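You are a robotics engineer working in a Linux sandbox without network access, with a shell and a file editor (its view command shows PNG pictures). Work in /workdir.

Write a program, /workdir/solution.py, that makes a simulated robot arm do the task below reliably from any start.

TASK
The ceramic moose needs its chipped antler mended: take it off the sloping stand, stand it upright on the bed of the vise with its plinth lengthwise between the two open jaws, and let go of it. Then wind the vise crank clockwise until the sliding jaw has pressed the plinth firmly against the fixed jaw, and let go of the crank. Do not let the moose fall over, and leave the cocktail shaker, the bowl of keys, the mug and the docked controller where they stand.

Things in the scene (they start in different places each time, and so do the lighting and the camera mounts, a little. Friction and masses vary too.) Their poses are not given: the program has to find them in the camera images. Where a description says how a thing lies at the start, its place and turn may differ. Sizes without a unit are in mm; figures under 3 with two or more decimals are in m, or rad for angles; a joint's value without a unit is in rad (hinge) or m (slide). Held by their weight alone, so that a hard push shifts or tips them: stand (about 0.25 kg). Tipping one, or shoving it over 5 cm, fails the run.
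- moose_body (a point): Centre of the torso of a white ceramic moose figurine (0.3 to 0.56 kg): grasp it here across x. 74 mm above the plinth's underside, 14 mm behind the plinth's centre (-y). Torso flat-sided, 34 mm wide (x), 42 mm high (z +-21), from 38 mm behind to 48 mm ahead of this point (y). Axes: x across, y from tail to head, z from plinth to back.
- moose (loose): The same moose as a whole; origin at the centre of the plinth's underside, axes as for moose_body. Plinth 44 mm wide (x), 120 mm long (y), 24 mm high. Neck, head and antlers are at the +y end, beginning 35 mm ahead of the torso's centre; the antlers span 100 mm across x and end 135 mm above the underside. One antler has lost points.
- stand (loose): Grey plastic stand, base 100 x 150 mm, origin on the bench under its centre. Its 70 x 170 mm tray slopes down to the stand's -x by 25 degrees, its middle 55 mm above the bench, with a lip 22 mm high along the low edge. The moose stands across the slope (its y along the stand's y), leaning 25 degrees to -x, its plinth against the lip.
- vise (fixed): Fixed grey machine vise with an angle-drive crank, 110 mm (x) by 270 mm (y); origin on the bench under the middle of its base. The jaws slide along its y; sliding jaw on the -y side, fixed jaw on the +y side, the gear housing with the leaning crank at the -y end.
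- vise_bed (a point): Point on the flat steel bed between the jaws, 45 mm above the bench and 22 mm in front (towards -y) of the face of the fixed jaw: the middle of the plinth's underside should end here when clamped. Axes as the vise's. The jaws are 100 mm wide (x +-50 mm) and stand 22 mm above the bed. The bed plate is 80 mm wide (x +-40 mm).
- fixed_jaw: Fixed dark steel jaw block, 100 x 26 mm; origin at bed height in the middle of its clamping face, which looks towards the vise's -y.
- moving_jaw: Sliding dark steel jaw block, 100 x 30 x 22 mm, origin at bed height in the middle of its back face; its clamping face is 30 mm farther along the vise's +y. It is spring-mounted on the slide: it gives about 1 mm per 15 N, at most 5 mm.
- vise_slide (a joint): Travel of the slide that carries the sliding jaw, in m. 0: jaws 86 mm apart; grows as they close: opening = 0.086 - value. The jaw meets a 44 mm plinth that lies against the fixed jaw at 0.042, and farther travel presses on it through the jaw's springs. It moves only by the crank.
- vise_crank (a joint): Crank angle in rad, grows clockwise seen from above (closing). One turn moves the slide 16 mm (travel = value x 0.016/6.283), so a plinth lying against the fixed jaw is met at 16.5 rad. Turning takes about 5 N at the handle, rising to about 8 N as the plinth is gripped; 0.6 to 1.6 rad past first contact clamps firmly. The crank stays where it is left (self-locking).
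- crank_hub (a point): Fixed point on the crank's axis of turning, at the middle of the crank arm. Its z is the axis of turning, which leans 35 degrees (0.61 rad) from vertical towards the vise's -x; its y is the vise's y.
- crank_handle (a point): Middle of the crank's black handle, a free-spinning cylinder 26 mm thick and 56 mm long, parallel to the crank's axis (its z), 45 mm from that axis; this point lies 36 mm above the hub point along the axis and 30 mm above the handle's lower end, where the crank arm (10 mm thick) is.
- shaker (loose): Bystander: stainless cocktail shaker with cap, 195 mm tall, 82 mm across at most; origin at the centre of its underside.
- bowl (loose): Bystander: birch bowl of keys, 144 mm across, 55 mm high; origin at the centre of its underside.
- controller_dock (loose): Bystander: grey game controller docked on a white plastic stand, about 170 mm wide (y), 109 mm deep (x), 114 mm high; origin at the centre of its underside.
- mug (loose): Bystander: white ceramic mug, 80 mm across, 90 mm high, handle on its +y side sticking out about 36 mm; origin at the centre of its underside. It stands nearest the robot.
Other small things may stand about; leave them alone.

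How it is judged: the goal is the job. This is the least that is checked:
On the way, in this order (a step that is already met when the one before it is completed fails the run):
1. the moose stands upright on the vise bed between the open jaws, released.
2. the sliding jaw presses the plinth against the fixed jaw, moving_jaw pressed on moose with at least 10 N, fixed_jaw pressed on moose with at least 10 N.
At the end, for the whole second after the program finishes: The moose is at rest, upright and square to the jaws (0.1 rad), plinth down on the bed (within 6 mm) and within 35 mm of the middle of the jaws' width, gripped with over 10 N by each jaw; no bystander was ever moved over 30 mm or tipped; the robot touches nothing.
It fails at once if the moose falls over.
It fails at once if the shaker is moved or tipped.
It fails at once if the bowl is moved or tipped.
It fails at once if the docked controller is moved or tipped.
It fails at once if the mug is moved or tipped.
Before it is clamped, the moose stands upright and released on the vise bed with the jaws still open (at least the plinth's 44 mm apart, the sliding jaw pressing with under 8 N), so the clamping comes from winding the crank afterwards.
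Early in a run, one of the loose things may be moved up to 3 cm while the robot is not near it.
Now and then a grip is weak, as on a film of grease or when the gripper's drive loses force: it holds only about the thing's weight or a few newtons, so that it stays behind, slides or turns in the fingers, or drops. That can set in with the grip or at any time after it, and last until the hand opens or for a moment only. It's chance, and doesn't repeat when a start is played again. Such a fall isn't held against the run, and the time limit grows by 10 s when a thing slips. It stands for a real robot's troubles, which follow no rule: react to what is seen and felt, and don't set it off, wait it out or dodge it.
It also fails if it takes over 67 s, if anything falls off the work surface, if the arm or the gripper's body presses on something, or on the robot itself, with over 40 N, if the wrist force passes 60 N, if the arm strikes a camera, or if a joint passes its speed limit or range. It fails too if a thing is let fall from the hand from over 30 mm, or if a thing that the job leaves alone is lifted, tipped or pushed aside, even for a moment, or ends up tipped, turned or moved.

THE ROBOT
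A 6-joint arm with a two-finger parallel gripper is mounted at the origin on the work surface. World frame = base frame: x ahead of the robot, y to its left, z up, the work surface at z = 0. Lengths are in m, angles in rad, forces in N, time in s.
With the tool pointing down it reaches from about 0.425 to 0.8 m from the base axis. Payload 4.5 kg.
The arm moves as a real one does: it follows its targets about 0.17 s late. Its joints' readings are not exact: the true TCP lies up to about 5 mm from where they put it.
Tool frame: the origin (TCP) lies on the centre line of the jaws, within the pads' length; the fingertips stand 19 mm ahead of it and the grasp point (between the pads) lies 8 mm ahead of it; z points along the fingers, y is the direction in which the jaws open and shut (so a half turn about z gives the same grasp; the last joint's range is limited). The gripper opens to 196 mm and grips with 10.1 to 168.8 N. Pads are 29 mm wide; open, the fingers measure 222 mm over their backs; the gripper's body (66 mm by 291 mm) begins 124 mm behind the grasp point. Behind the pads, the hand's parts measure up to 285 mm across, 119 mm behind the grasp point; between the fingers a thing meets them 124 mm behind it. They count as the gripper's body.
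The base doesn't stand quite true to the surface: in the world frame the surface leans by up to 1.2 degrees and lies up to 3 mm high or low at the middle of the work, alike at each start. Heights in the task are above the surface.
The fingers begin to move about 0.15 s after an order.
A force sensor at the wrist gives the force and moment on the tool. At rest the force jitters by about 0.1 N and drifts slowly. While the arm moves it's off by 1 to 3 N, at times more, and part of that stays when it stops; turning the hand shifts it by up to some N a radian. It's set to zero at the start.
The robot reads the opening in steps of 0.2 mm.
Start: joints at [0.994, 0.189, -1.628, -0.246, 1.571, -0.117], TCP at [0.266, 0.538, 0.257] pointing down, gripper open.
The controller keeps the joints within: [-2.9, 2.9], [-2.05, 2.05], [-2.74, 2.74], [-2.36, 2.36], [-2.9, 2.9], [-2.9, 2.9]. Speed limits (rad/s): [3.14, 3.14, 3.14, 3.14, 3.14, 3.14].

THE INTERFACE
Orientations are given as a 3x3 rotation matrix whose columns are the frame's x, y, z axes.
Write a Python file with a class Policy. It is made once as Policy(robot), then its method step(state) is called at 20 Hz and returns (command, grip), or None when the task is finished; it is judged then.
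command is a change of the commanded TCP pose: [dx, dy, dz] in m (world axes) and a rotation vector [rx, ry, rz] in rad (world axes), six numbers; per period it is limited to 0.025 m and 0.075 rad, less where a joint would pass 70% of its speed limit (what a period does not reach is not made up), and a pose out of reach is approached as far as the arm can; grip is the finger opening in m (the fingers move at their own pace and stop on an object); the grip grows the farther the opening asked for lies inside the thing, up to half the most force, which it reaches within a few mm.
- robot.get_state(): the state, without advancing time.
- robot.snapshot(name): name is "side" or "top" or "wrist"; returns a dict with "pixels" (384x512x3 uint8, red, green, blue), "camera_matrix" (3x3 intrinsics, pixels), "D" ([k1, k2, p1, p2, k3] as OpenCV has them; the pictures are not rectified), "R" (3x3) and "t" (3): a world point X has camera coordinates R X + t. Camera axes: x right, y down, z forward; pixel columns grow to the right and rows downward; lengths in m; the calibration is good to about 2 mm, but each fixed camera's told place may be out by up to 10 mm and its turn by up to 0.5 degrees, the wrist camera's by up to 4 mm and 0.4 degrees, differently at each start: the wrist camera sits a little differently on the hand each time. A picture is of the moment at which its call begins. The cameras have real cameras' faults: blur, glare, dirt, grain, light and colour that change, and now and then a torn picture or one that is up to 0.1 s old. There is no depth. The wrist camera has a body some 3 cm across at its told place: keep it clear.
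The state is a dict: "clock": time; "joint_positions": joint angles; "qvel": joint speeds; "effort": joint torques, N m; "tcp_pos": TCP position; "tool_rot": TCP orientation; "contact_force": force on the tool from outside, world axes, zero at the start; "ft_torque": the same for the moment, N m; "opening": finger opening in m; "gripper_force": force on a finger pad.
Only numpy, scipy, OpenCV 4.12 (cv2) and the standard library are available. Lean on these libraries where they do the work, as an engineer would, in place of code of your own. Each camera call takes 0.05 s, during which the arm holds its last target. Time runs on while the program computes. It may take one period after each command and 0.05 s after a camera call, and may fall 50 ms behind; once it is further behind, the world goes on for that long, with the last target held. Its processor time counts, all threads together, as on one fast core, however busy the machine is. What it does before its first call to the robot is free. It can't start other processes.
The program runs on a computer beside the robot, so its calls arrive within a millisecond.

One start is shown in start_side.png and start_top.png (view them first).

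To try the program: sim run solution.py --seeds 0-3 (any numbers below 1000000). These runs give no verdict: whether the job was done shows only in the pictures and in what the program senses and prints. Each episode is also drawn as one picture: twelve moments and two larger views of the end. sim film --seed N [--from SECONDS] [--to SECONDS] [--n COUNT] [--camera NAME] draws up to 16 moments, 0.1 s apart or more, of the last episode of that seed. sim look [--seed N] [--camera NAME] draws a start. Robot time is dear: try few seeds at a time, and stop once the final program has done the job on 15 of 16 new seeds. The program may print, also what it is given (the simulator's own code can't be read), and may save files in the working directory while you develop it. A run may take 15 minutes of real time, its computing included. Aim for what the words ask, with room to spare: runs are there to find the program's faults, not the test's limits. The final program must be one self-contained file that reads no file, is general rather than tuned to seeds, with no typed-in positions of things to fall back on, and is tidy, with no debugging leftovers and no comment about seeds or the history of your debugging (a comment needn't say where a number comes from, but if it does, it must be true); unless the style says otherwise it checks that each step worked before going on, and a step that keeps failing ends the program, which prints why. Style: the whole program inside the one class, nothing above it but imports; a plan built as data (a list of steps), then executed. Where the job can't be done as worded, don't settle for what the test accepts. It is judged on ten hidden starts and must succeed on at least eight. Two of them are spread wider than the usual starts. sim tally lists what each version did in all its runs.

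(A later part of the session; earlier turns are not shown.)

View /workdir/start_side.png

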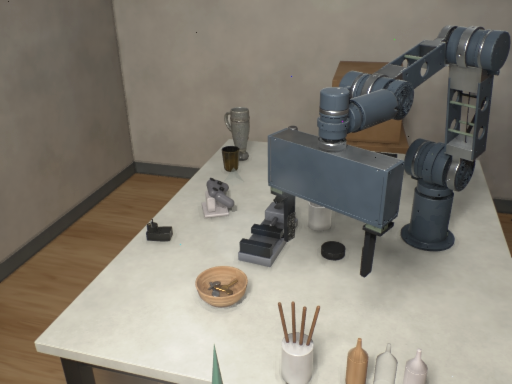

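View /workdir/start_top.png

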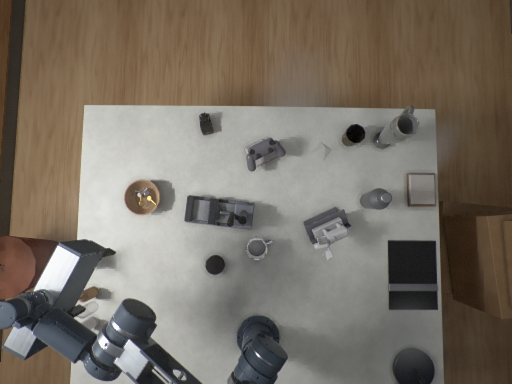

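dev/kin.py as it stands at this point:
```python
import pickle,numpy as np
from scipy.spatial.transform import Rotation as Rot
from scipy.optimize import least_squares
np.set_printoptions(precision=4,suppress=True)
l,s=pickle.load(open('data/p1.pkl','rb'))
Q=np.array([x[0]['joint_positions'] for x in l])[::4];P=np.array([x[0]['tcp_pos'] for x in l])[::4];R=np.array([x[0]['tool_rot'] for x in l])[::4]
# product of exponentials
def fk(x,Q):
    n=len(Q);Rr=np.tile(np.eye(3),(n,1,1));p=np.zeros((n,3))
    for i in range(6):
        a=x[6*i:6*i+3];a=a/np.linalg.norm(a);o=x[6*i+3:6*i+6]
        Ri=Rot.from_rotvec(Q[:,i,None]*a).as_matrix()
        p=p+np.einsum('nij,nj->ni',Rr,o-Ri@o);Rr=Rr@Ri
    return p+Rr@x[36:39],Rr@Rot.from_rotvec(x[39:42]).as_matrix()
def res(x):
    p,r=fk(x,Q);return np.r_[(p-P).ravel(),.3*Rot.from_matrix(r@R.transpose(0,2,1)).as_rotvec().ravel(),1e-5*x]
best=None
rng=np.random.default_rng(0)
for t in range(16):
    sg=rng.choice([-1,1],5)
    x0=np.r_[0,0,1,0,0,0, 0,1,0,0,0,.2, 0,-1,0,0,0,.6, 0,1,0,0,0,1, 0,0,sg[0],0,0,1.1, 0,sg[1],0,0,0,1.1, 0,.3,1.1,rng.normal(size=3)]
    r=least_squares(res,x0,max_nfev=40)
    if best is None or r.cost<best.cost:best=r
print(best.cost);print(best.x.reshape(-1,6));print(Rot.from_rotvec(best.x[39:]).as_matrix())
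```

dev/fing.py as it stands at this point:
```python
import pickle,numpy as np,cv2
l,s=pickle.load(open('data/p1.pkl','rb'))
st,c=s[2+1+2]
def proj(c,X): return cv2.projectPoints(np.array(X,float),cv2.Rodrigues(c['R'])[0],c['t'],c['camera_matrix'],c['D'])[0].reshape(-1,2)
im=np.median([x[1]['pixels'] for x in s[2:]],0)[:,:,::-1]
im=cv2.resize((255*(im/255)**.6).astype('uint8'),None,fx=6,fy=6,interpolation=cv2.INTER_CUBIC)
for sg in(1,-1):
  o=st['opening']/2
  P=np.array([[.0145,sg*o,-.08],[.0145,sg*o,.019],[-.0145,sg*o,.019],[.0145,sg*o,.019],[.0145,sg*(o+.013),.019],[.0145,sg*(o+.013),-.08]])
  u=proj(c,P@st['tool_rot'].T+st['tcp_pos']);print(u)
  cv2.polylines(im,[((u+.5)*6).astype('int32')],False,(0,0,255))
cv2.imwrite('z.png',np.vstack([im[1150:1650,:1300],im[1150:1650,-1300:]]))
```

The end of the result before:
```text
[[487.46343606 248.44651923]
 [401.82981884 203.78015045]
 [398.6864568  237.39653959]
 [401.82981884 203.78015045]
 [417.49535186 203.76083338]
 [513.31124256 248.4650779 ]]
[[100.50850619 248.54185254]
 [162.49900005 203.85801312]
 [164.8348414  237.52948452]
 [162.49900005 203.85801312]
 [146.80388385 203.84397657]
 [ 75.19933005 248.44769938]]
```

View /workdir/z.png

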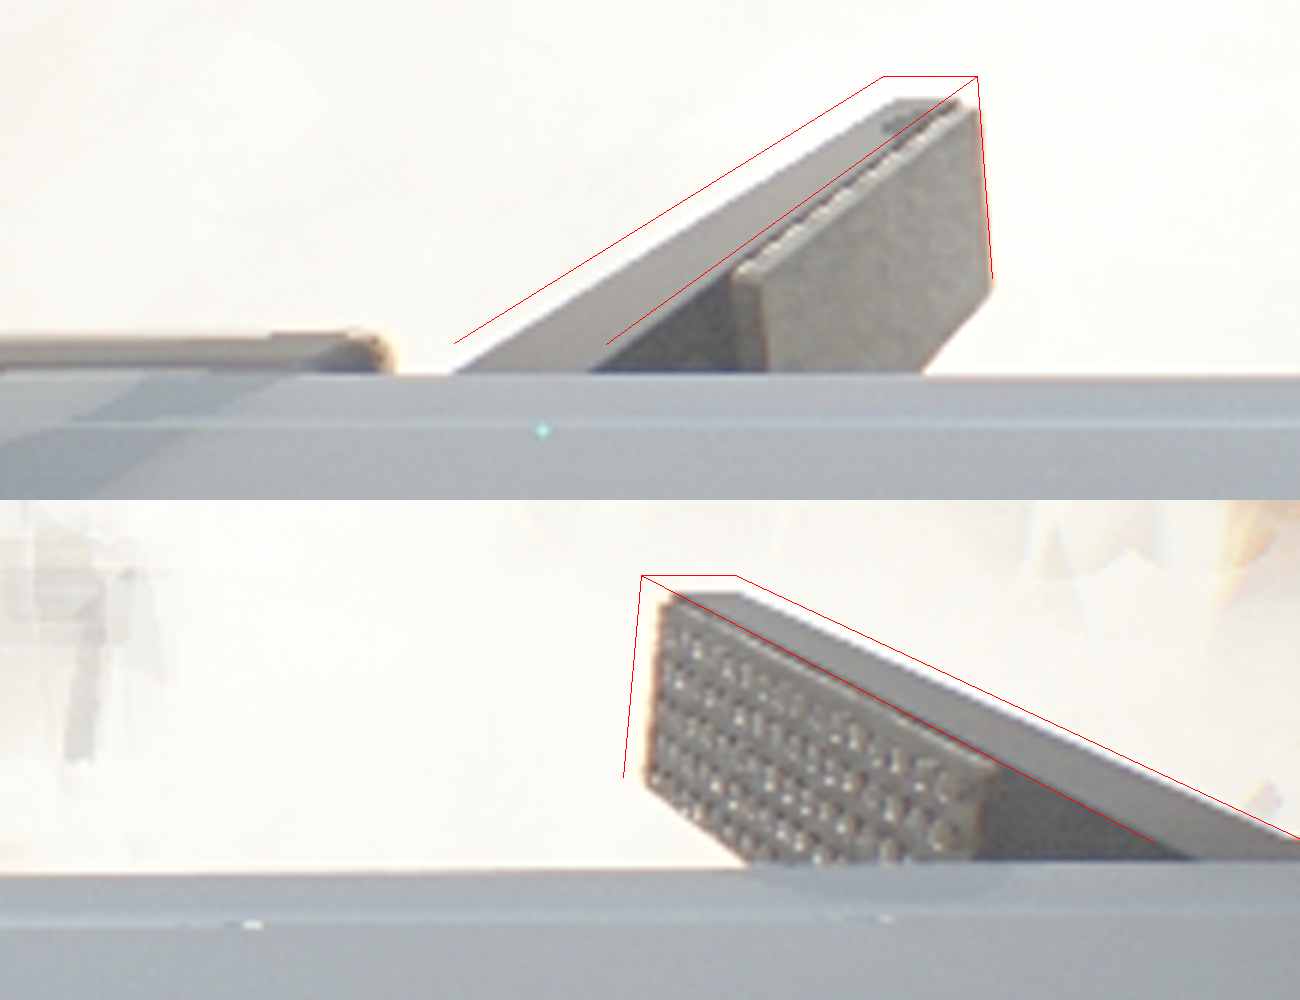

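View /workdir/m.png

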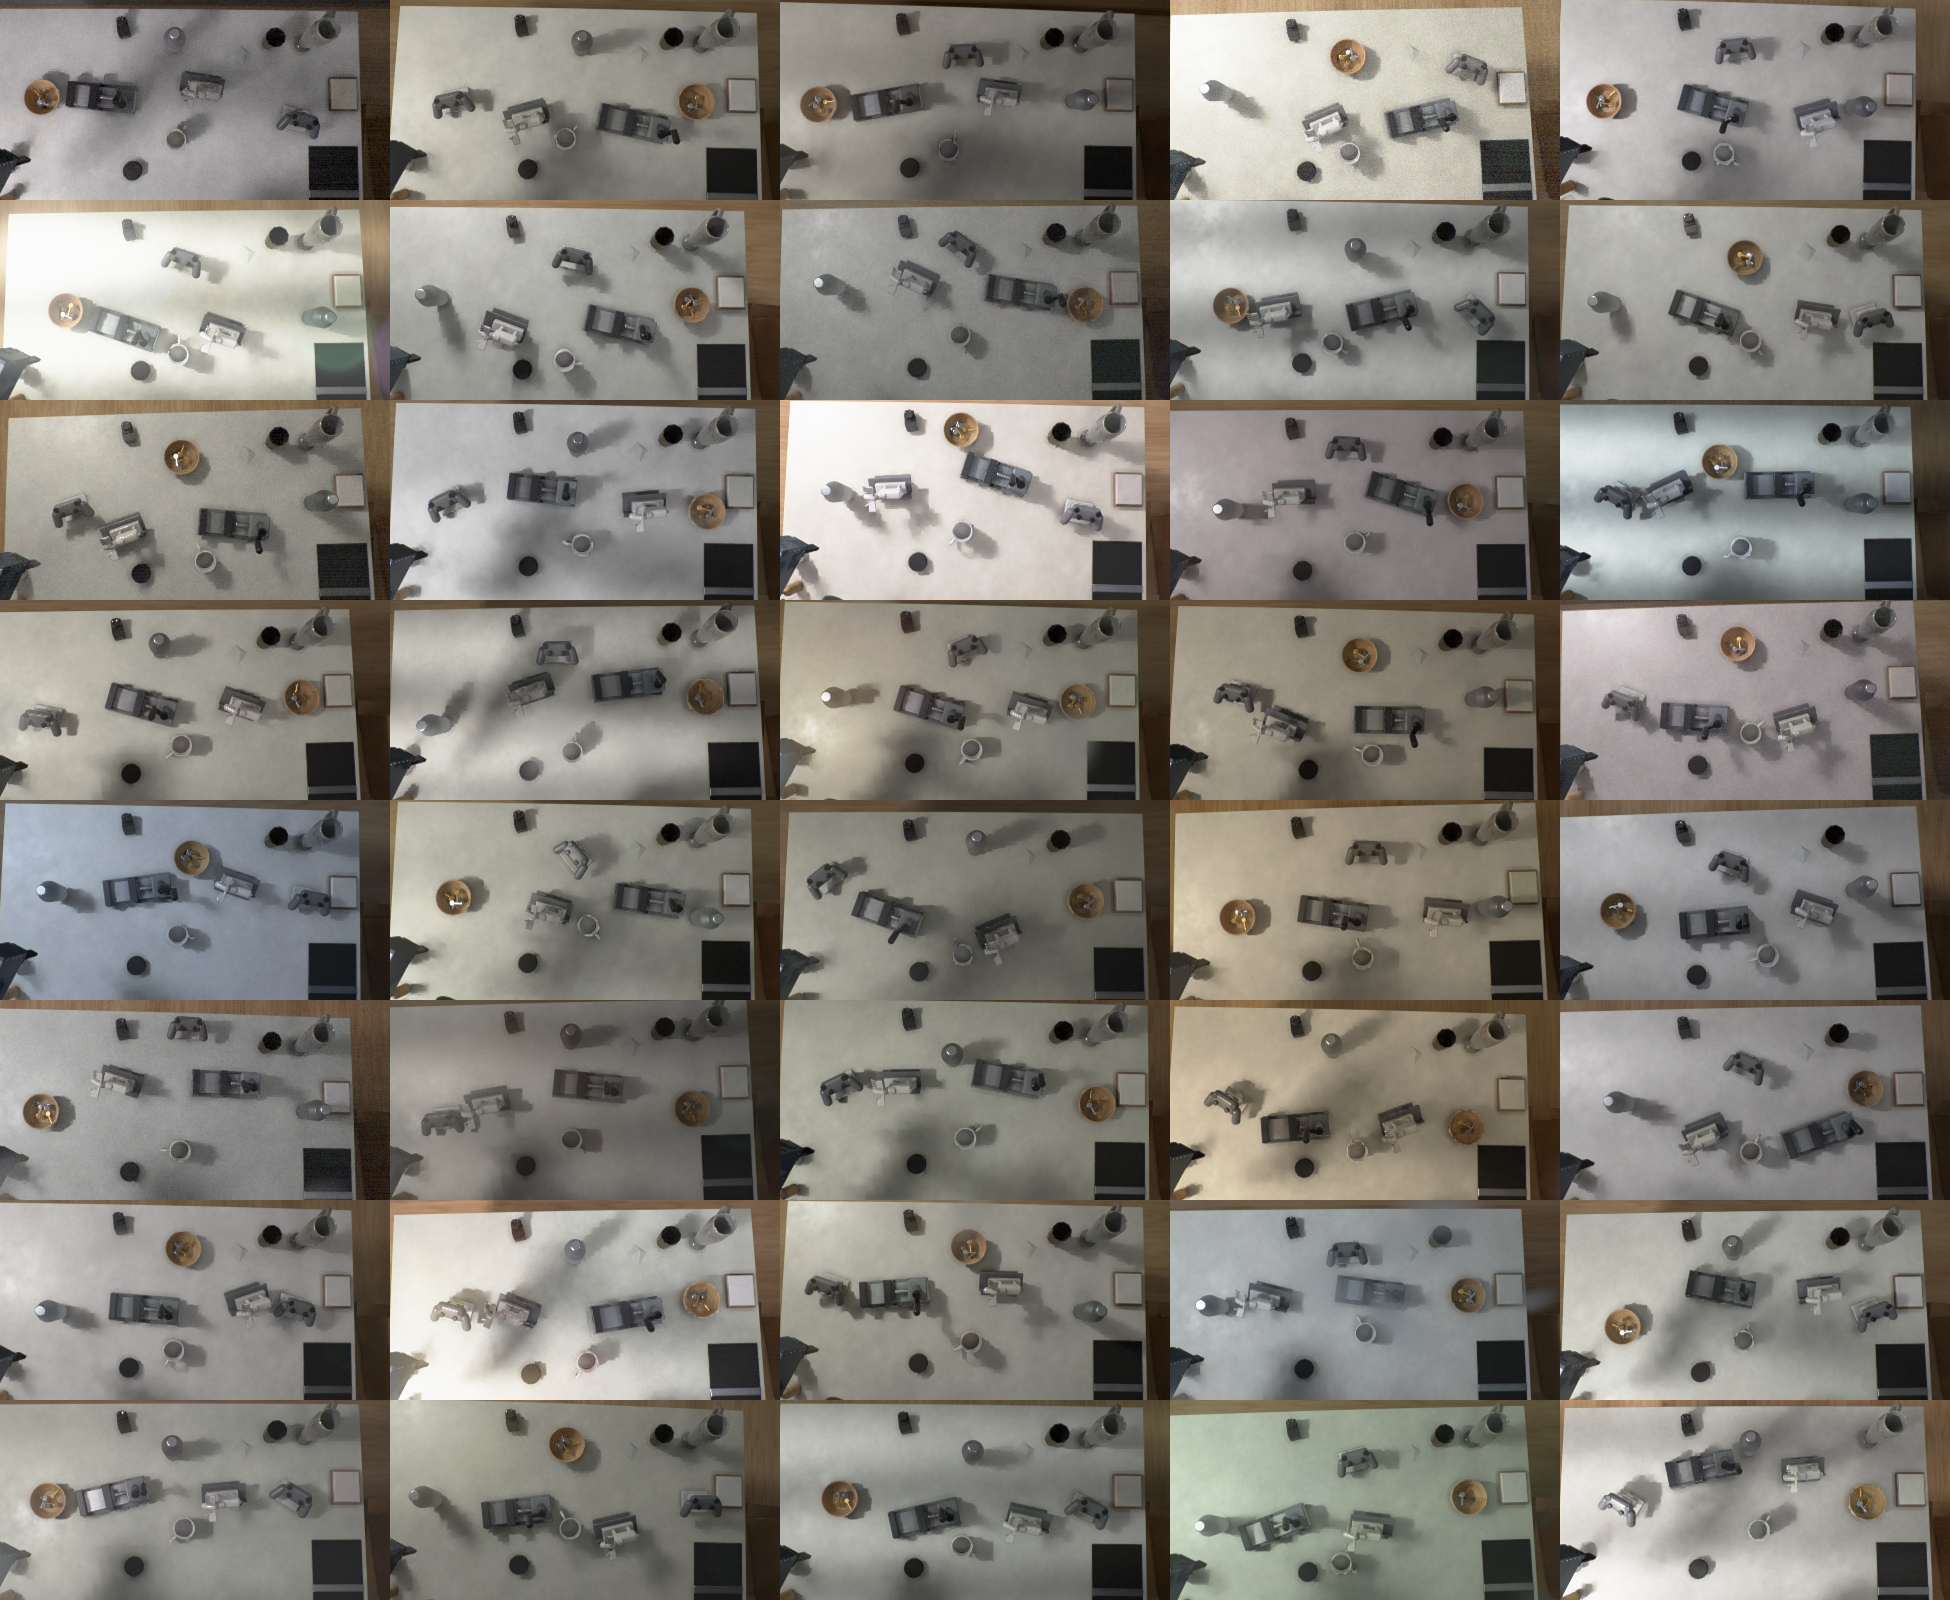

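```bash
cd /workdir; cat > dev/vis.py <<'E'
import cv2
import numpy as np
from scipy.ndimage import map_coordinates
from scipy.optimize import least_squares
from scipy.spatial import ConvexHull
from scipy.spatial.transform import Rotation


class Policy:
    TRAY_SLOPE = np.radians(25)
    CRANK_LEAN = np.radians(35)
    CRANK_RADIUS = 0.045
    HUB = (-0.023, -0.200, 0.110)

    # ------------------------------------------------------------------ geometry

    @staticmethod
    def pose(xyz=(0, 0, 0), rotvec=(0, 0, 0)):
        T = np.eye(4)
        T[:3, :3] = cv2.Rodrigues(np.array(rotvec, float))[0]
        T[:3, 3] = xyz
        return T

    @staticmethod
    def apply(T, points):
        return np.asarray(points) @ T[:3, :3].T + T[:3, 3]

    @staticmethod
    def solid(link, shade, corners_mm):
        """A convex part of a model, fixed to one of its links. Shade: 0 black, 1 as the bench."""
        hull = ConvexHull(np.array(corners_mm, float) / 1000)
        ends, sides = [], []
        for face, (corners, neighbours) in enumerate(zip(hull.simplices, hull.neighbors)):
            for k, other in enumerate(neighbours):
                if face < other and hull.equations[face, :3] @ hull.equations[other, :3] < 0.9999:
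                    ends.append(hull.points[np.delete(corners, k)])
                    sides.append(hull.equations[[face, other]])
        return dict(link=link, shade=shade, ends=np.array(ends), sides=np.array(sides),
                    planes=np.unique(hull.equations.round(6), axis=0))

    def box(self, link, shade, xs, ys, zs):
        return self.solid(link, shade, [(x, y, z) for x in xs for y in ys for z in zs])

    def rod(self, link, shade, start, end, radius, facets=12):
        start, end = np.array(start, float), np.array(end, float)
        across = np.linalg.svd([end - start])[2][1:]
        angles = np.arange(facets) * 2 * np.pi / facets
        ring = 1.02 * radius * np.c_[np.cos(angles), np.sin(angles)] @ across
        return self.solid(link, shade, np.r_[start + ring, end + ring])

    def build_models(self):
        box, rod = self.box, self.rod
        vise = [
            box(0, 0.55, (-55, 55), (-238, 32), (0, 20)),
            box(0, 0.80, (-40, 40), (-165, 0), (20, 45)),
            box(0, 0.25, (-50, 50), (0, 26), (20, 67)),
            box(0, 0.70, (-41, 41), (-235, -165), (20, 77)),
            box(1, 0.25, (-50, 50), (-116, -86), (45, 67)),
            box(1, 0.25, (-25, 25), (-130, -116), (45, 65)),
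            rod(2, 0.45, (0, 0, -55), (0, 0, -7), 13),
            rod(2, 0.05, (0, 0, -7), (0, 0, 7), 15),
            box(2, 0.05, (0, 54), (-8, 8), (-5, 5)),
            rod(2, 0.05, (45, 0, 6), (45, 0, 62), 13),
        ]
        stand = [
            box(1, 0.45, (-50, 50), (-75, 75), (0, 6)),
            box(1, 0.45, (-20, 20), (-60, 60), (6, 42)),
            box(2, 0.45, (-35, 35), (-85, 85), (-6, 0)),
            box(2, 0.45, (-35, -29), (-85, 85), (0, 22)),
        ]
        moose = [
            box(0, 1, (-22, 22), (-60, 60), (0, 24)),
            self.solid(0, 1, [(x * a, y, 74 + z * b) for x in (-1, 1) for z in (-1, 1)
                              for y in (-52, 34) for a, b in ((17, 17), (13, 21))]),
            rod(0, 1, (0, 26, 85), (0, 42, 108), 12, 8),
            self.solid(0, 1, [(x * w, y, z) for x in (-1, 1) for w, y, z in
                              ((11, 38, 100), (9, 40, 118), (12, 76, 84), (12, 80, 100), (5, 88, 90))]),
            *[rod(0, 1, (x, y, 24), (x, y, 55), 7, 8) for x in (-10, 10) for y in (-40, 20)],
            *[self.solid(0, 1, [(side * x, y, z + dz) for x, z in ((15, 112), (48, 124))
                                for y in (40, 64) for dz in (-2, 2)]) for side in (-1, 1)],
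        ]
        fingers = [box(link, 0.2, (-14.5, 14.5), (0, side * 13), (-110, 19))
                   for link, side in ((0, 1), (1, -1))]
        self.models = {"vise": (vise, self.vise_links), "stand": (moose + stand, self.stand_links),
                       "fingers": (fingers, self.finger_links)}

    def placed(self, p):
        """Pose from (x, y, z, lean about x, lean about y, yaw)."""
        return self.pose(p[:3], (p[3], p[4], 0)) @ self.pose(rotvec=(0, 0, p[5]))

    def vise_links(self, p):
        """Body, sliding jaw and crank for (pose, slide, clockwise crank angle)."""
        body = self.placed(p)
        hub = body @ self.pose(self.HUB, (0, -self.CRANK_LEAN, 0))
        return [body, body @ self.pose((0, p[6], 0)), hub @ self.pose(rotvec=(0, 0, -p[7]))]

    def stand_links(self, p):
        """Moose, base and tray for (pose, the moose's place along the lip)."""
        base = self.placed(p)
        tray = base @ self.pose((0, 0, 0.055), (0, -self.TRAY_SLOPE, 0))
        return [tray @ self.pose((-0.007, p[6], 0)), base, tray]

    def finger_links(self, p):
        """Both fingers for (pose, opening)."""
        tool = self.placed(p)
        return [tool @ self.pose((0, side * p[6] / 2, 0)) for side in (1, -1)]

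    # -------------------------------------------------------------------- vision

    def make_view(self, shot):
        K = np.array(shot["camera_matrix"])
        grey = cv2.cvtColor(np.ascontiguousarray(shot["pixels"]), cv2.COLOR_RGB2GRAY)
        grey = cv2.undistort(grey, K, np.array(shot["D"])).astype(np.float32)
        T = np.eye(4)
        T[:3, :3], T[:3, 3] = shot["R"], shot["t"]
        return dict(grey=grey, K=K, T=T, clear=cv2.erode((grey > 0).astype(np.uint8), np.ones((3, 3))) > 0)

    def project(self, view, points):
        h = self.apply(view["T"], points) @ view["K"].T
        return h[..., :2] / h[..., 2:]

    def cast(self, parts, links, eye, targets):
        """Shade first met on each ray from the eye, and where (1 is at the target)."""
        shade, reach = np.ones(len(targets)), np.full(len(targets), np.inf)
        rays = targets - eye
        for part in parts:
            T = links[part["link"]]
            normals = part["planes"][:, :3] @ T[:3, :3].T
            height = normals @ (eye - T[:3, 3]) + part["planes"][:, 3]
            slope = normals @ rays.T + 1e-12
            t = -height[:, None] / slope
            enter = np.where(slope < 0, t, 0).max(0)
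            hit = (enter < np.where(slope > 0, t, np.inf).min(0)) & (enter < reach)
            shade[hit], reach[hit] = part["shade"], enter[hit]
        return shade, reach

    def outline(self, name, p, view, spacing=3.0):
        """Points on the model's visible edges, with image normals from the dark to the light side."""
        parts, link_poses = self.models[name]
        links = link_poses(p)
        eye = np.linalg.inv(view["T"])[:3, 3]
        pixel = np.linalg.norm(links[0][:3, 3] - eye) / view["K"][0, 0]
        ends, link = [], []
        for part in parts:
            T = links[part["link"]]
            facing = part["sides"] @ np.r_[(eye - T[:3, 3]) @ T[:3, :3], 1] > 0
            ends.append(part["ends"][facing.any(1)])
            link += [part["link"]] * len(ends[-1])
        ends = np.concatenate(ends)
        along = ends[:, 1] - ends[:, 0]
        count = np.ceil(np.linalg.norm(along, axis=1) / (spacing * pixel)).astype(int)
        edge = np.repeat(np.arange(len(count)), count)
        share = (np.arange(len(edge)) - (count.cumsum() - count)[edge] + 0.5) / count[edge]
        local = np.c_[ends[edge, 0] + share[:, None] * along[edge], np.ones(len(edge))]
        link = np.array(link)[edge]
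        frames = np.array(links)[link, :3]
        points = np.einsum("nij,nj->ni", frames, local)
        tangent = np.einsum("nij,nj->ni", frames[:, :, :3], along[edge])
        aside = np.cross(tangent, points - eye)
        aside *= 0.7 * pixel / np.linalg.norm(aside, axis=1, keepdims=True)
        shade, reach = self.cast(parts, links, eye, np.r_[points + aside, points, points - aside])
        left, _, right = shade.reshape(3, -1)
        uv = self.project(view, points)
        normal = (self.project(view, points + 1e-3 * tangent) - uv)[:, ::-1] * (1, -1)
        normal /= np.linalg.norm(normal, axis=1, keepdims=True)
        normal *= np.sign(((self.project(view, points + aside) - uv) * normal).sum(1) * (left - right))[:, None]
        col, row = np.clip(uv, 0, np.array(view["clear"].shape[::-1]) - 1).astype(int).T
        keep = (reach.reshape(3, -1)[1] > 0.997) & (abs(left - right) > 0.18) & view["clear"][row, col]
        return dict(local=local[keep], link=link[keep], normal=normal[keep], uv=uv[keep], points=points[keep])

    @staticmethod
    def sample(image, uv):
        uv = uv.astype(np.float32)
        return cv2.remap(image, uv[..., 0], uv[..., 1], cv2.INTER_LINEAR, borderMode=cv2.BORDER_REPLICATE)

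    def support(self, view, uv, normal, blur):
        """How well the picture's edges agree with outlines uv (hypotheses x points x 2), -1 to 1."""
        if blur not in view:
            smooth = cv2.GaussianBlur(np.log(view["grey"] + 20), (0, 0), blur)
            gradient = np.dstack([cv2.Sobel(smooth, cv2.CV_32F, *d) for d in ((1, 0), (0, 1))]) * blur / 8
            view[blur] = gradient / (np.linalg.norm(gradient, axis=2, keepdims=True) + 0.03)
        agreement = (self.sample(view[blur], uv) * normal.astype(np.float32)).sum(-1)
        return (agreement * abs(agreement)).mean(-1)

    def search(self, name, p, view, span, step, turns, blur):
        """The best of a grid of shifts and turns on the bench around p, and its support."""
        edges = self.outline(name, p, view, spacing=6.0)
        if len(edges["uv"]) < 10:
            return p, 0.0
        steps = np.arange(-span, span + step / 2, step)
        shifts = np.array([(x, y, 0) for x in steps for y in steps])
        centre = edges["points"].mean(0)
        best = (-1, p)
        for turn in turns:
            spin = self.pose(centre, (0, 0, turn)) @ self.pose(-centre)
            uv = self.project(view, self.apply(spin, edges["points"]) + shifts[:, None])
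            scores = self.support(view, uv, edges["normal"], blur)
            if scores.max() > best[0]:
                q = p.copy()
                q[:3] = self.apply(spin, p[:3]) + shifts[scores.argmax()]
                q[5] += turn
                best = (scores.max(), q)
        return best[1], best[0]

    def match(self, view, edges, reach):
        """The nearest clear dark-to-light step along each edge normal, and a weight for it."""
        offsets = np.arange(-reach - 1.5, reach + 1.6, 0.5)
        line = edges["uv"][:, None] + offsets[:, None] * edges["normal"][:, None]
        tangent = (edges["normal"][:, ::-1] * (1, -1))[:, None]
        profile = sum(self.sample(view["grey"], line + k * tangent) for k in (-1, 0, 1)) / 3
        rise = profile[:, 4:] - profile[:, :-4]
        middle = rise[:, 1:-1]
        peak = (middle >= rise[:, :-2]) & (middle > rise[:, 2:])
        contrast = middle / (profile[:, 3:-3] + 30) * peak
        k = (np.sqrt(contrast.clip(0)) * np.exp(-0.5 * (offsets[3:-3] / reach) ** 2)).argmax(1)
        n = np.arange(len(k))
        a, b, c = rise[n, k], rise[n, k + 1], rise[n, k + 2]
        found = offsets[k + 3] + 0.25 * np.clip((a - c) / np.minimum(a - 2 * b + c, -1e-3), -1, 1)
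        weight = np.clip((contrast[n, k] - 0.03) / 0.15, 0, 1)
        return edges["uv"] + found[:, None] * edges["normal"], weight

    def fit(self, name, p, sigma, views, reaches=(5, 3, 2), prior=None):
        """Fit a model's parameters to the edges in some views. Returns them and the share of edges met.

        Glare makes light areas look larger, so a common edge shift is fitted along with them."""
        link_poses = self.models[name][1]
        prior, sigma = np.array(p if prior is None else prior, float), np.array(sigma, float)
        free = sigma > 0
        x = np.r_[(p - prior)[free] / sigma[free], 0]

        def parameters(x):
            q = np.array(p, float)
            q[free] = prior[free] + x[:-1] * sigma[free]
            return q

        def misses(x):
            frames = np.array(link_poses(parameters(x)))[:, :3]
            return np.concatenate([
                ((self.project(view, np.einsum("nij,nj->ni", frames[e["link"]], e["local"])) - found)
                 * e["normal"]).sum(1) - 0.5 * x[-1] for view, e, found, _ in matches])

        for reach in reaches:
            outlines = [(view, self.outline(name, parameters(x), view)) for view in views]
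            matches = [(view, e, *self.match(view, e, reach)) for view, e in outlines if len(e["uv"])]
            if not matches:
                return parameters(x), 0.0
            weight = np.concatenate([m[3] for m in matches])
            scale = reach / 4

            def residuals(x):
                miss = misses(x)
                return np.r_[0.6 * weight * np.sign(miss) * scale * np.sqrt(np.log1p((miss / scale) ** 2)), x]

            x = least_squares(residuals, x, method="lm", max_nfev=6 * (len(x) + 1), ftol=1e-3).x
        self.bloom = x[-1] * .5
        return parameters(x), np.mean((abs(misses(x)) < 1.2) & (weight > 0.2))
E
cat > dev/t1.py <<'E'
import sys,pickle,time;sys.path.insert(0,'dev')
from vis import *
np.set_printoptions(precision=4,suppress=True,linewidth=150)
P=Policy();P.build_models()
l,s=pickle.load(open('data/p1.pkl','rb'))
def tool(st):
    T=np.eye(4);T[:3,:3]=st['tool_rot'];T[:3,3]=st['tcp_pos'];return T
V=[P.make_view(c) for _,c in s[2:]]
for v in V: v['clear'][250:]=False
F=[dict(v,T=v['T']@tool(st)) for v,(st,_) in zip(V,s[2:])]
for f in F[:12]:
    print(P.fit('fingers',np.r_[0,0,0,0,0,0,.1965],[.004]*3+[.0,.0,.007,0],[f],(8,4,2)),P.bloom)
fp,_=P.fit('fingers',np.r_[0,0,0,0,0,0,.1965],[.004]*3+[.0,.0,.007,0],F,(8,4,2))
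for v,f,(st,_) in zip(V,F,s[2:]): v['T']=f['T']@P.placed(fp)@np.linalg.inv(tool(st))
def draw(name,p,v,z=4,w=200,h=160):
    e=P.outline(name,p,v,2);im=cv2.cvtColor(cv2.resize(((v['grey']/255)**1.5*255).astype('uint8'),None,fx=z,fy=z,interpolation=cv2.INTER_CUBIC),8)
    for u in e['uv']: cv2.circle(im,tuple(((u+.5)*z).astype(int)),1,(0,0,255),-1)
    c=(e['uv'].min(0)+e['uv'].max(0))/2*z
    return cv2.getRectSubPix(im,(w*z,h*z),tuple(c))
if __name__=='__main__':
  t=time.time()
  p,q=P.fit('vise',np.r_[.602,.372,0.004,0,0,-.325,.002,3.5],[.01,.01,.01,.03,.03,.1,.01,.5],[V[i] for i in(0,2,3,4)],(8,5,3,2));print(p,q,time.time()-t,P.bloom)
  for i in (0,2,3,4):
    t=time.time();print(P.fit('vise',p,[.01,.01,.01,.03,.03,.1,.01,.5],[V[i]]),time.time()-t,P.bloom)
  cv2.imwrite('m.png',np.vstack([np.hstack([draw('vise',p,V[i],3,270,220) for i in r]) for r in((0,2),(3,4))]))
  p,q=P.fit('stand',np.r_[.5956,-.102,0.0,0,0,.21,.01],[.01,.01,.01,.03,.03,.1,.01],[V[i] for i in(5,6,8,9,11)],(8,5,3,2));print(p,q,P.bloom)
  for i in (5,6,8,9,11):
    print(P.fit('stand',p,[.01,.01,.01,.03,.03,.1,.01],[V[i]]),P.bloom)
  cv2.imwrite('z.png',np.vstack([np.hstack([draw('stand',p,V[i],4,200,180) for i in r]) for r in((5,6),(8,9))]))
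E
python3 dev/t1.py
```

View /workdir/m.png

View /workdir/z.png

```text
(array([-0.0016,  0.0013, -0.0018,  0.    ,  0.    , -0.0033,  0.1965]), np.float64(0.9538461538461539)) 0.8079062789060185
(array([-0.0016,  0.0012, -0.0017,  0.    ,  0.    , -0.0038,  0.1965]), np.float64(0.9307692307692308)) 0.7479852959933876
(array([-0.0017,  0.0013, -0.0021,  0.    ,  0.    , -0.0031,  0.1965]), np.float64(0.9)) 0.7232110916513679
(array([-0.0016,  0.0013, -0.0017,  0.    ,  0.    , -0.0028,  0.1965]), np.float64(0.9615384615384616)) 0.7186320143917828
(array([-0.0017,  0.0013, -0.0014,  0.    ,  0.    , -0.0039,  0.1965]), np.float64(0.823076923076923)) 0.7904092782777633
(array([-0.0016,  0.0013, -0.0015,  0.    ,  0.    , -0.0031,  0.1965]), np.float64(0.9230769230769231)) 0.6848553961903188
(array([-0.0014,  0.0013, -0.0017,  0.    ,  0.    , -0.0037,  0.1965]), np.float64(0.8461538461538461)) 0.6578934268946789
(array([-0.0013,  0.0014, -0.0019,  0.    ,  0.    , -0.0025,  0.1965]), np.float64(0.7076923076923077)) 0.43708020801154746
(array([-0.0016,  0.0013, -0.0016,  0.    ,  0.    , -0.0028,  0.1965]), np.float64(0.9384615384615385)) 0.6816434576655634
(array([-0.0017,  0.0013, -0.0018,  0.    ,  0.    , -0.0031,  0.1965]), np.float64(0.8692307692307693)) 0.7784140952293113
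(array([-0.0016,  0.0013, -0.0018,  0.    ,  0.    , -0.0029,  0.1965]), np.float64(0.9384615384615385)) 0.6830550100580559
(array([-0.0016,  0.0013, -0.0016,  0.    ,  0.    , -0.0032,  0.1965]), np.float64(0.9384615384615385)) 0.7724160800326441
[ 0.6005  0.3744  0.0039  0.0233  0.0308 -0.3318  0.0023  3.4271] 0.5295315682281059 0.09635090827941895 0.11395252551500987
(array([ 0.5998,  0.374 , -0.0001,  0.0247,  0.0306, -0.3337,  0.0047,  3.4943]), np.float64(0.7081447963800905)) 0.02484297752380371 0.031744307809468554
(array([ 0.6044,  0.3738,  0.0054,  0.0417,  0.0316, -0.3579,  0.0019,  3.4611]), np.float64(0.44)) 0.03550434112548828 0.47991390862030264
(array([ 0.6018,  0.3774,  0.0023,  0.0525,  0.0206, -0.3343,  0.0026,  3.4195]), np.float64(0.7941176470588235)) 0.017859458923339844 0.09590588483704954
(array([ 0.6019,  0.3731, -0.0036,  0.0019,  0.0091, -0.3391, -0.0007,  3.1821]), np.float64(0.6489563567362429)) 0.039227962493896484 -0.13845377454822771
[ 0.5943 -0.0996 -0.0047  0.0128  0.0149  0.2087  0.0116] 0.5889464594127807 0.3248007280581335
(array([ 0.5953, -0.1023, -0.0084,  0.0001,  0.0058,  0.2056,  0.0119]), np.float64(0.8604651162790697)) 0.08158149681827234
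(array([ 0.5953, -0.1028, -0.0067,  0.0024,  0.0285,  0.2105,  0.0128]), np.float64(0.7298245614035088)) 0.4452891955782981
(array([ 0.5937, -0.1032, -0.0083,  0.017 ,  0.0127,  0.2047,  0.0111]), np.float64(0.8636363636363636)) -0.051225762607957075
(array([ 0.5932, -0.0994, -0.0075,  0.0157,  0.0222,  0.2038,  0.012 ]), np.float64(0.8221476510067114)) 0.11487945393597179
(array([ 0.5955, -0.0995, -0.0083, -0.0004,  0.0038,  0.2047,  0.0117]), np.float64(0.9398907103825137)) 0.0648575385491631
```

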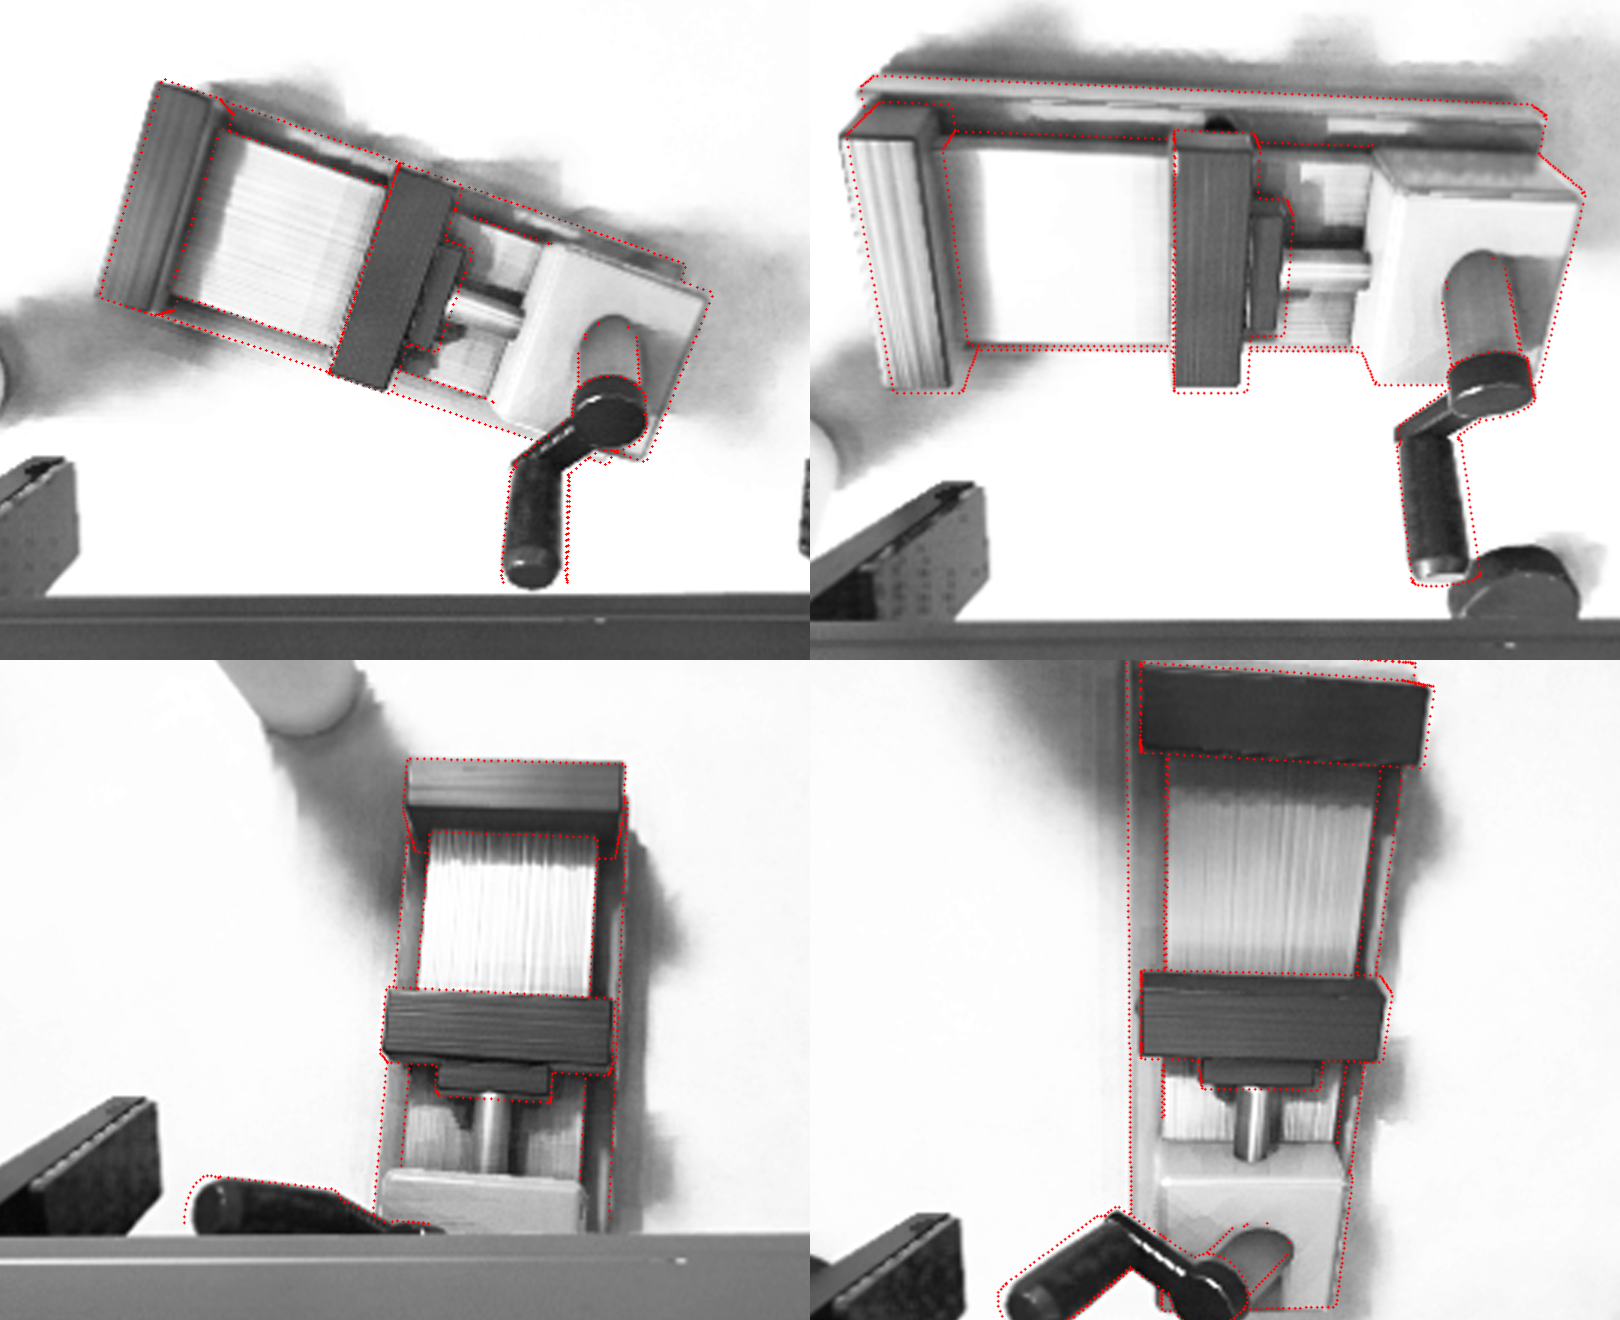

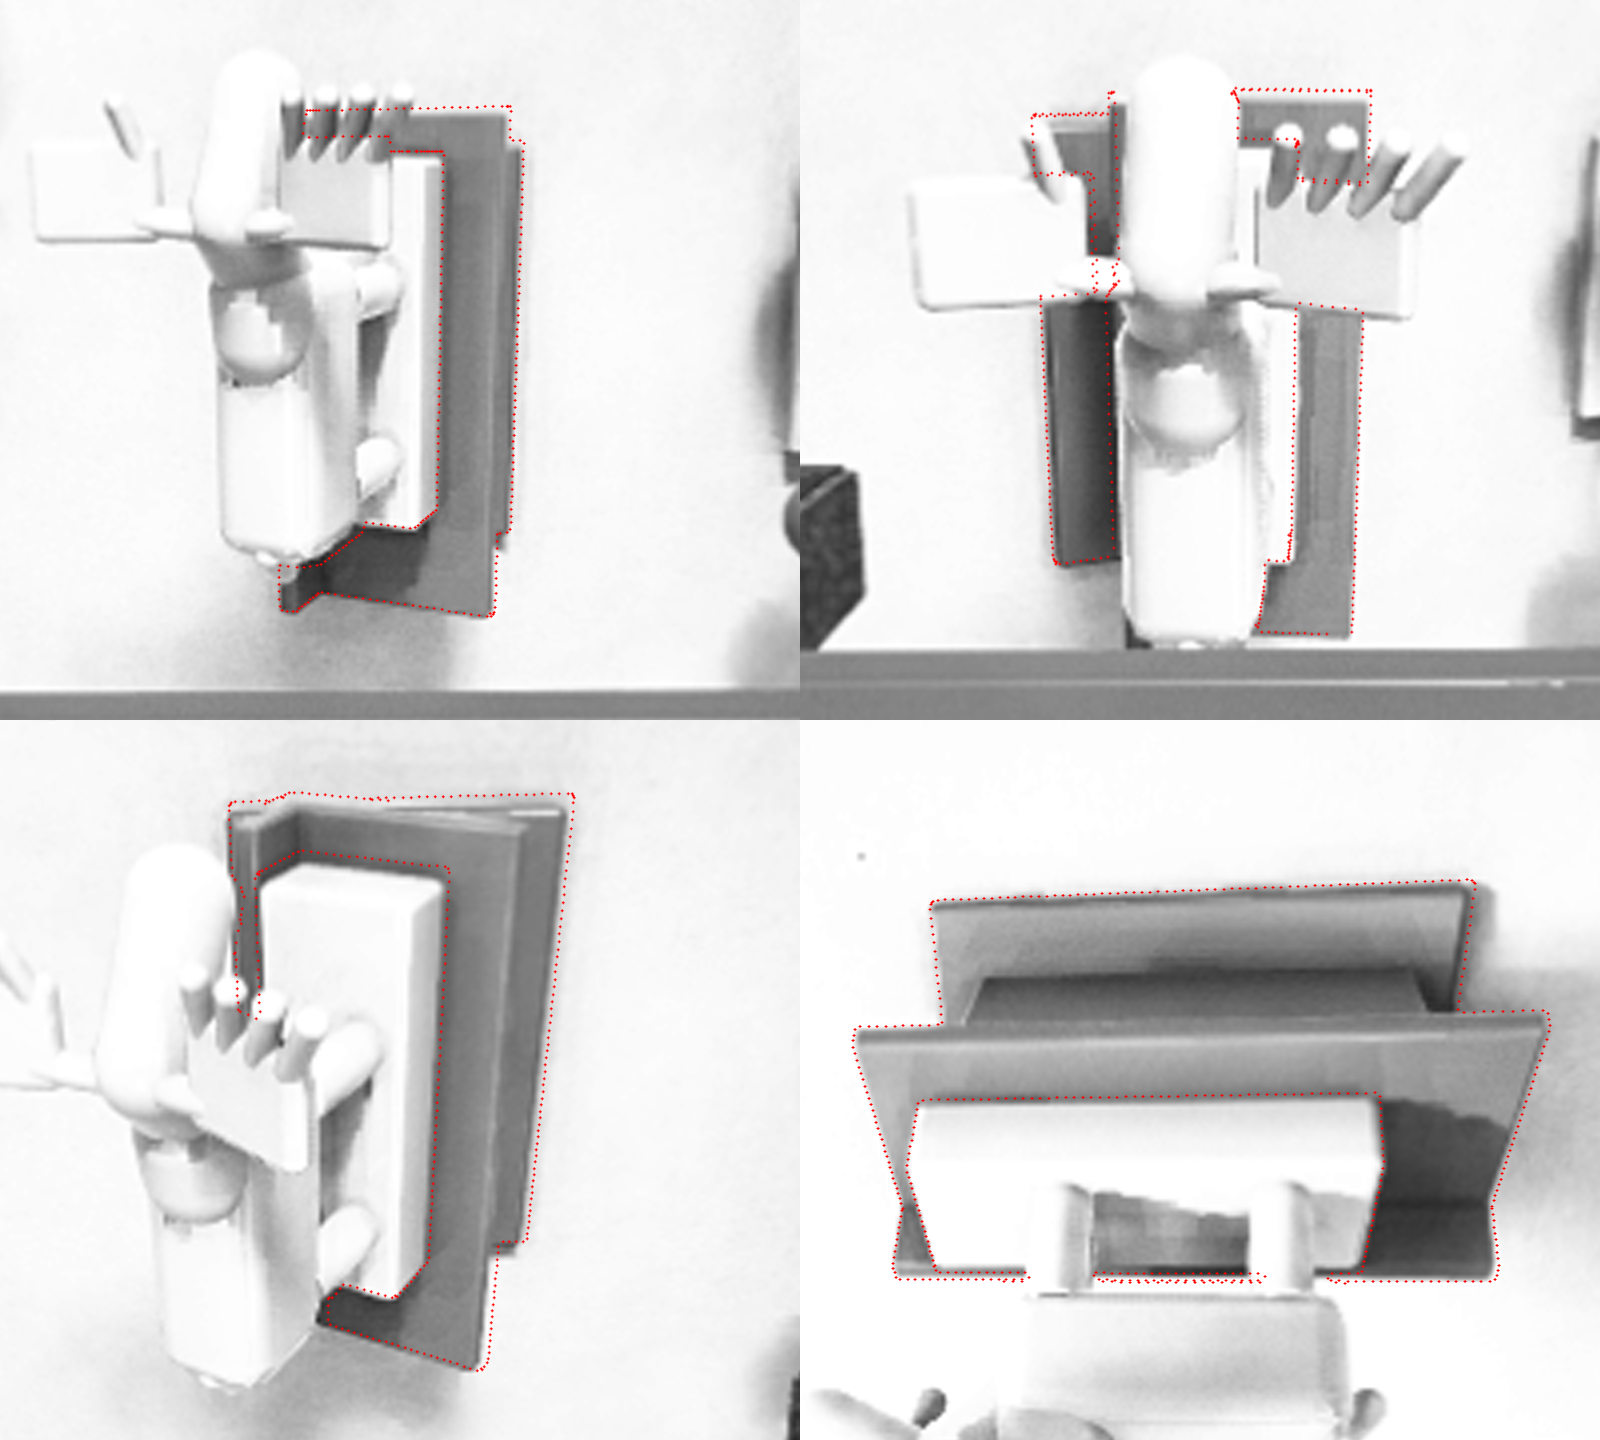

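```bash
cd /workdir; cat > dev/ba.py <<'E'
import sys,pickle,time;sys.path.insert(0,'dev')
from vis import *
np.set_printoptions(precision=4,suppress=True,linewidth=150)
P=Policy();P.build_models()
l,s=pickle.load(open('data/p1.pkl','rb'))
def tool(st):
    T=np.eye(4);T[:3,:3]=st['tool_rot'];T[:3,3]=st['tcp_pos'];return T
V=[P.make_view(c) for _,c in s[2:]];TT=[tool(st) for st,_ in s[2:]];T0=[v['T'] for v in V]
for v in V: v['clear'][250:]=False
# every part gets its own link with an affine stretch
def own(name):
    parts,lp=P.models[name];orig=[p['link'] for p in parts]
    bb=[(p['ends'].reshape(-1,3).min(0),p['ends'].reshape(-1,3).max(0)) for p in parts]
    for i,p in enumerate(parts):p['link']=i
    def links(p):
        L=lp(p[:8]);out=[]
        for i,o in enumerate(orig):
            d=p[8+6*i:14+6*i];lo,hi=bb[i];sc=(hi+d[3:]-lo-d[:3])/(hi-lo)
            A=np.diag(np.r_[sc,1]);A[:3,3]=lo+d[:3]-sc*lo;out.append(L[o]@A)
        return out
    P.models[name]=(parts,lambda p:[L for L in lp(p[:8]) ] and [lp(p[:8])[o] for o in orig]);return links,bb
Lv,bv=own('vise');Ls,bs=own('stand')
sv=np.ones((len(bv),6))*.004;sv[[2,4]]=.0003;sv[2,2]=.005;sv[0,[0,3,2]]=.0003;sv[1,[0,3,5]]=.0003;sv[6:]=.001;sv[9]=.0003
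ss=np.ones((len(bs),6))*.003;ss[0]=.0003;ss[-4]=.0003;ss[-4,5]=.003;ss[-2,[0,1,3,4]]=.0003
sig=np.r_[[.01]*3,[.03]*3,.01,.5,sv.ravel(),[.01]*3,[.03]*3,.01,1,ss.ravel(),[.003]*3,[.005]*3,[.005]*3,.5,np.tile([.0004]*3,12)]
n1=8+sv.size;n2=n1+8+ss.size
x0=np.zeros(len(sig));x0[:8]=[0.6005,0.3744,0.003,0.0,0.02,-0.3318,0.0023,3.43];x0[n1:n1+7]=[0.5943,-0.1,-0.004,0.0,0.015,0.2087,0.0116]
H=np.array(P.HUB)
def setv(x):
    P.HUB=H+x[n2+6:n2+9]
    for i,(v,t,t0) in enumerate(zip(V,TT,T0)): v['T']=t0@t@P.pose(x[n2:n2+3],x[n2+3:n2+6])@np.linalg.inv(t)@P.pose(x[n2+10+3*i:n2+13+3*i])
z=np.zeros(len(sig))
jobs=[('vise',i) for i in(0,1,2,3,4)]+[('stand',i) for i in(5,6,8,9,11)]
for reach in(6,4,3,2):
    x=x0+z*sig;setv(x);M=[]
    for n,i in jobs:
        p=x[:n1] if n=='vise' else x[n1:n2];e=P.outline(n,p,V[i]);L=np.array((Lv if n=='vise' else Ls)(p))[:,:3]
        e['uv']=P.project(V[i],np.einsum('nij,nj->ni',L[e['link']],e['local']));M.append((n,i,e,*P.match(V[i],e,reach)))
    def res(z):
        x=x0+z*sig;setv(x);L={'vise':np.array(Lv(x[:n1]))[:,:3],'stand':np.array(Ls(x[n1:n2]))[:,:3]}
        m=np.concatenate([((P.project(V[i],np.einsum('nij,nj->ni',L[n][e['link']],e['local']))-f)*e['normal']).sum(1)-x[n2+9] for n,i,e,f,w in M]);w=np.concatenate([a[4] for a in M]);sc=reach/4
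        res.q=np.mean((abs(m)<1.2)&(w>.2))
        return np.r_[w*np.sign(m)*sc*np.sqrt(np.log1p((m/sc)**2)),z]
    z=least_squares(res,z,max_nfev=10).x;res(z);print(res.q)
x=x0+z*sig
print(x[:8],x[n1:n1+7]);print('cam',x[n2:n2+6],'hub',P.HUB,'bloom',x[n2+9]);print(x[n2+10:].reshape(-1,3)*1000)
for bb,d in((bv,x[8:n1]),(bs,x[n1+8:n2])):
    for b,dd in zip(bb,d.reshape(-1,6)):print((1000*np.r_[b][[0,3,1,4,2,5]]).round(),(1000*(np.r_[b]+dd)[[0,3,1,4,2,5]]).round(1))
x[n2+10:]=0;setv(x)
F=[dict(v,T=v['T']@t) for v,t in zip(V,TT)]
print(P.fit('fingers',np.r_[0,0,0,0,0,0,.1965],[.004]*3+[.0,.0,.007,0],F,(8,4,2)),P.bloom)
E
time python3 dev/ba.py
```

```text
0.7587057010785825
0.785012285012285
0.7854545454545454
0.7890217724624349
[ 0.6043  0.3755  0.0005  0.0039  0.0092 -0.345   0.      3.4532] [ 0.5959 -0.1009 -0.0034  0.0099 -0.0003  0.198   0.0119]
cam [-0.0027  0.0018  0.0025  0.007   0.0006 -0.013 ] hub [-0.02   -0.2049  0.1125] bloom 0.22288220830552874
[[-0.1353  0.0189 -0.2068]
 [-0.4279  0.1647 -0.2284]
 [ 0.266   0.1307 -0.0354]
 [ 0.516   0.3777  0.4045]
 [-0.2126 -0.6902  0.0621]
 [ 0.1487  0.2278  0.0236]
 [ 0.0781 -0.1993  0.1112]
 [-0.     -0.      0.    ]
 [-0.514   0.0637 -0.2352]
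 [ 0.0778 -0.3678  0.0575]
 [ 0.      0.      0.    ]
 [ 0.2121  0.2741  0.0438]]
[ -55.   55. -238.   32.    0.   20.] [ -54.9   54.8 -240.8   25.8   -0.    25.1]
[ -40.   40. -165.    0.   20.   45.] [ -39.6   39.7 -165.    -3.1   28.4   44.9]
[-50.  50.   0.  26.  20.  67.] [-50.   50.1   0.   26.1  11.   67.1]
[ -41.   41. -235. -165.   20.   77.] [ -41.8   42.  -240.8 -169.2   20.    76.5]
[ -50.   50. -116.  -86.   45.   67.] [ -50.1   50.  -115.9  -86.1   45.    66.9]
[ -25.   25. -130. -116.   45.   65.] [ -25.6   30.5 -129.5 -116.    49.4   65.3]
[-13.  13. -13.  13. -55.  -7.] [-13.1  13.1 -13.5  12.8 -55.   -7. ]
[-15.  15. -15.  15.  -7.   7.] [-16.2  15.4 -15.6  15.8  -6.4   6.7]
[ 0. 54. -8.  8. -5.  5.] [-0.  54.6 -8.   8.2 -3.3  5.2]
[ 32.  58. -13.  13.   6.  62.] [ 32.1  57.9 -12.7  12.8   6.   61.8]
[-22.  22. -60.  60.   0.  24.] [-21.8  22.2 -59.8  59.7   0.5  23.7]
[-17.  17. -52.  34.  53.  95.] [-15.3  16.7 -50.2  32.   54.4  94.9]
[-12.  12.  16.  52.  78. 115.] [-13.6  14.4  17.2  54.2  77.2 114.5]
[-12.  12.  38.  88.  84. 118.] [-10.7  12.2  38.4  89.4  84.6 118.2]
[-17.  -3. -47. -33.  24.  55.] [-17.1  -2.9 -47.1 -32.9  24.   55. ]
[-17.  -3.  13.  27.  24.  55.] [-17.1  -2.9  12.9  27.1  24.   55. ]
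[  3.  17. -47. -33.  24.  55.] [  2.7  16.2 -46.5 -32.8  24.   55. ]
[ 3. 17. 13. 27. 24. 55.] [ 2.9 17.1 12.9 27.1 24.  55. ]
[-48. -15.  40.  64. 110. 126.] [-48.  -16.7  40.1  65.  110.9 125.3]
[ 15.  48.  40.  64. 110. 126.] [ 14.7  48.8  41.3  64.8 110.6 126.6]
[-50.  50. -75.  75.   0.   6.] [-50.3  50.3 -75.   75.   -0.2   5.8]
[-20.  20. -60.  60.   6.  42.] [-20.  20. -60.  60.   6.  42.]
[-35.  35. -85.  85.  -6.   0.] [-35.   34.7 -85.1  85.1  -7.2  -0.6]
[-35. -29. -85.  85.   0.  22.] [-35.6 -28.3 -85.   85.1   0.   20.1]
(array([ 0.0012, -0.0001, -0.0037,  0.    ,  0.    ,  0.0121,  0.1965]), np.float64(0.8647435897435898)) 1.0450077505020894

real	0m14.192s
user	0m42.045s
sys	0m0.176s
```

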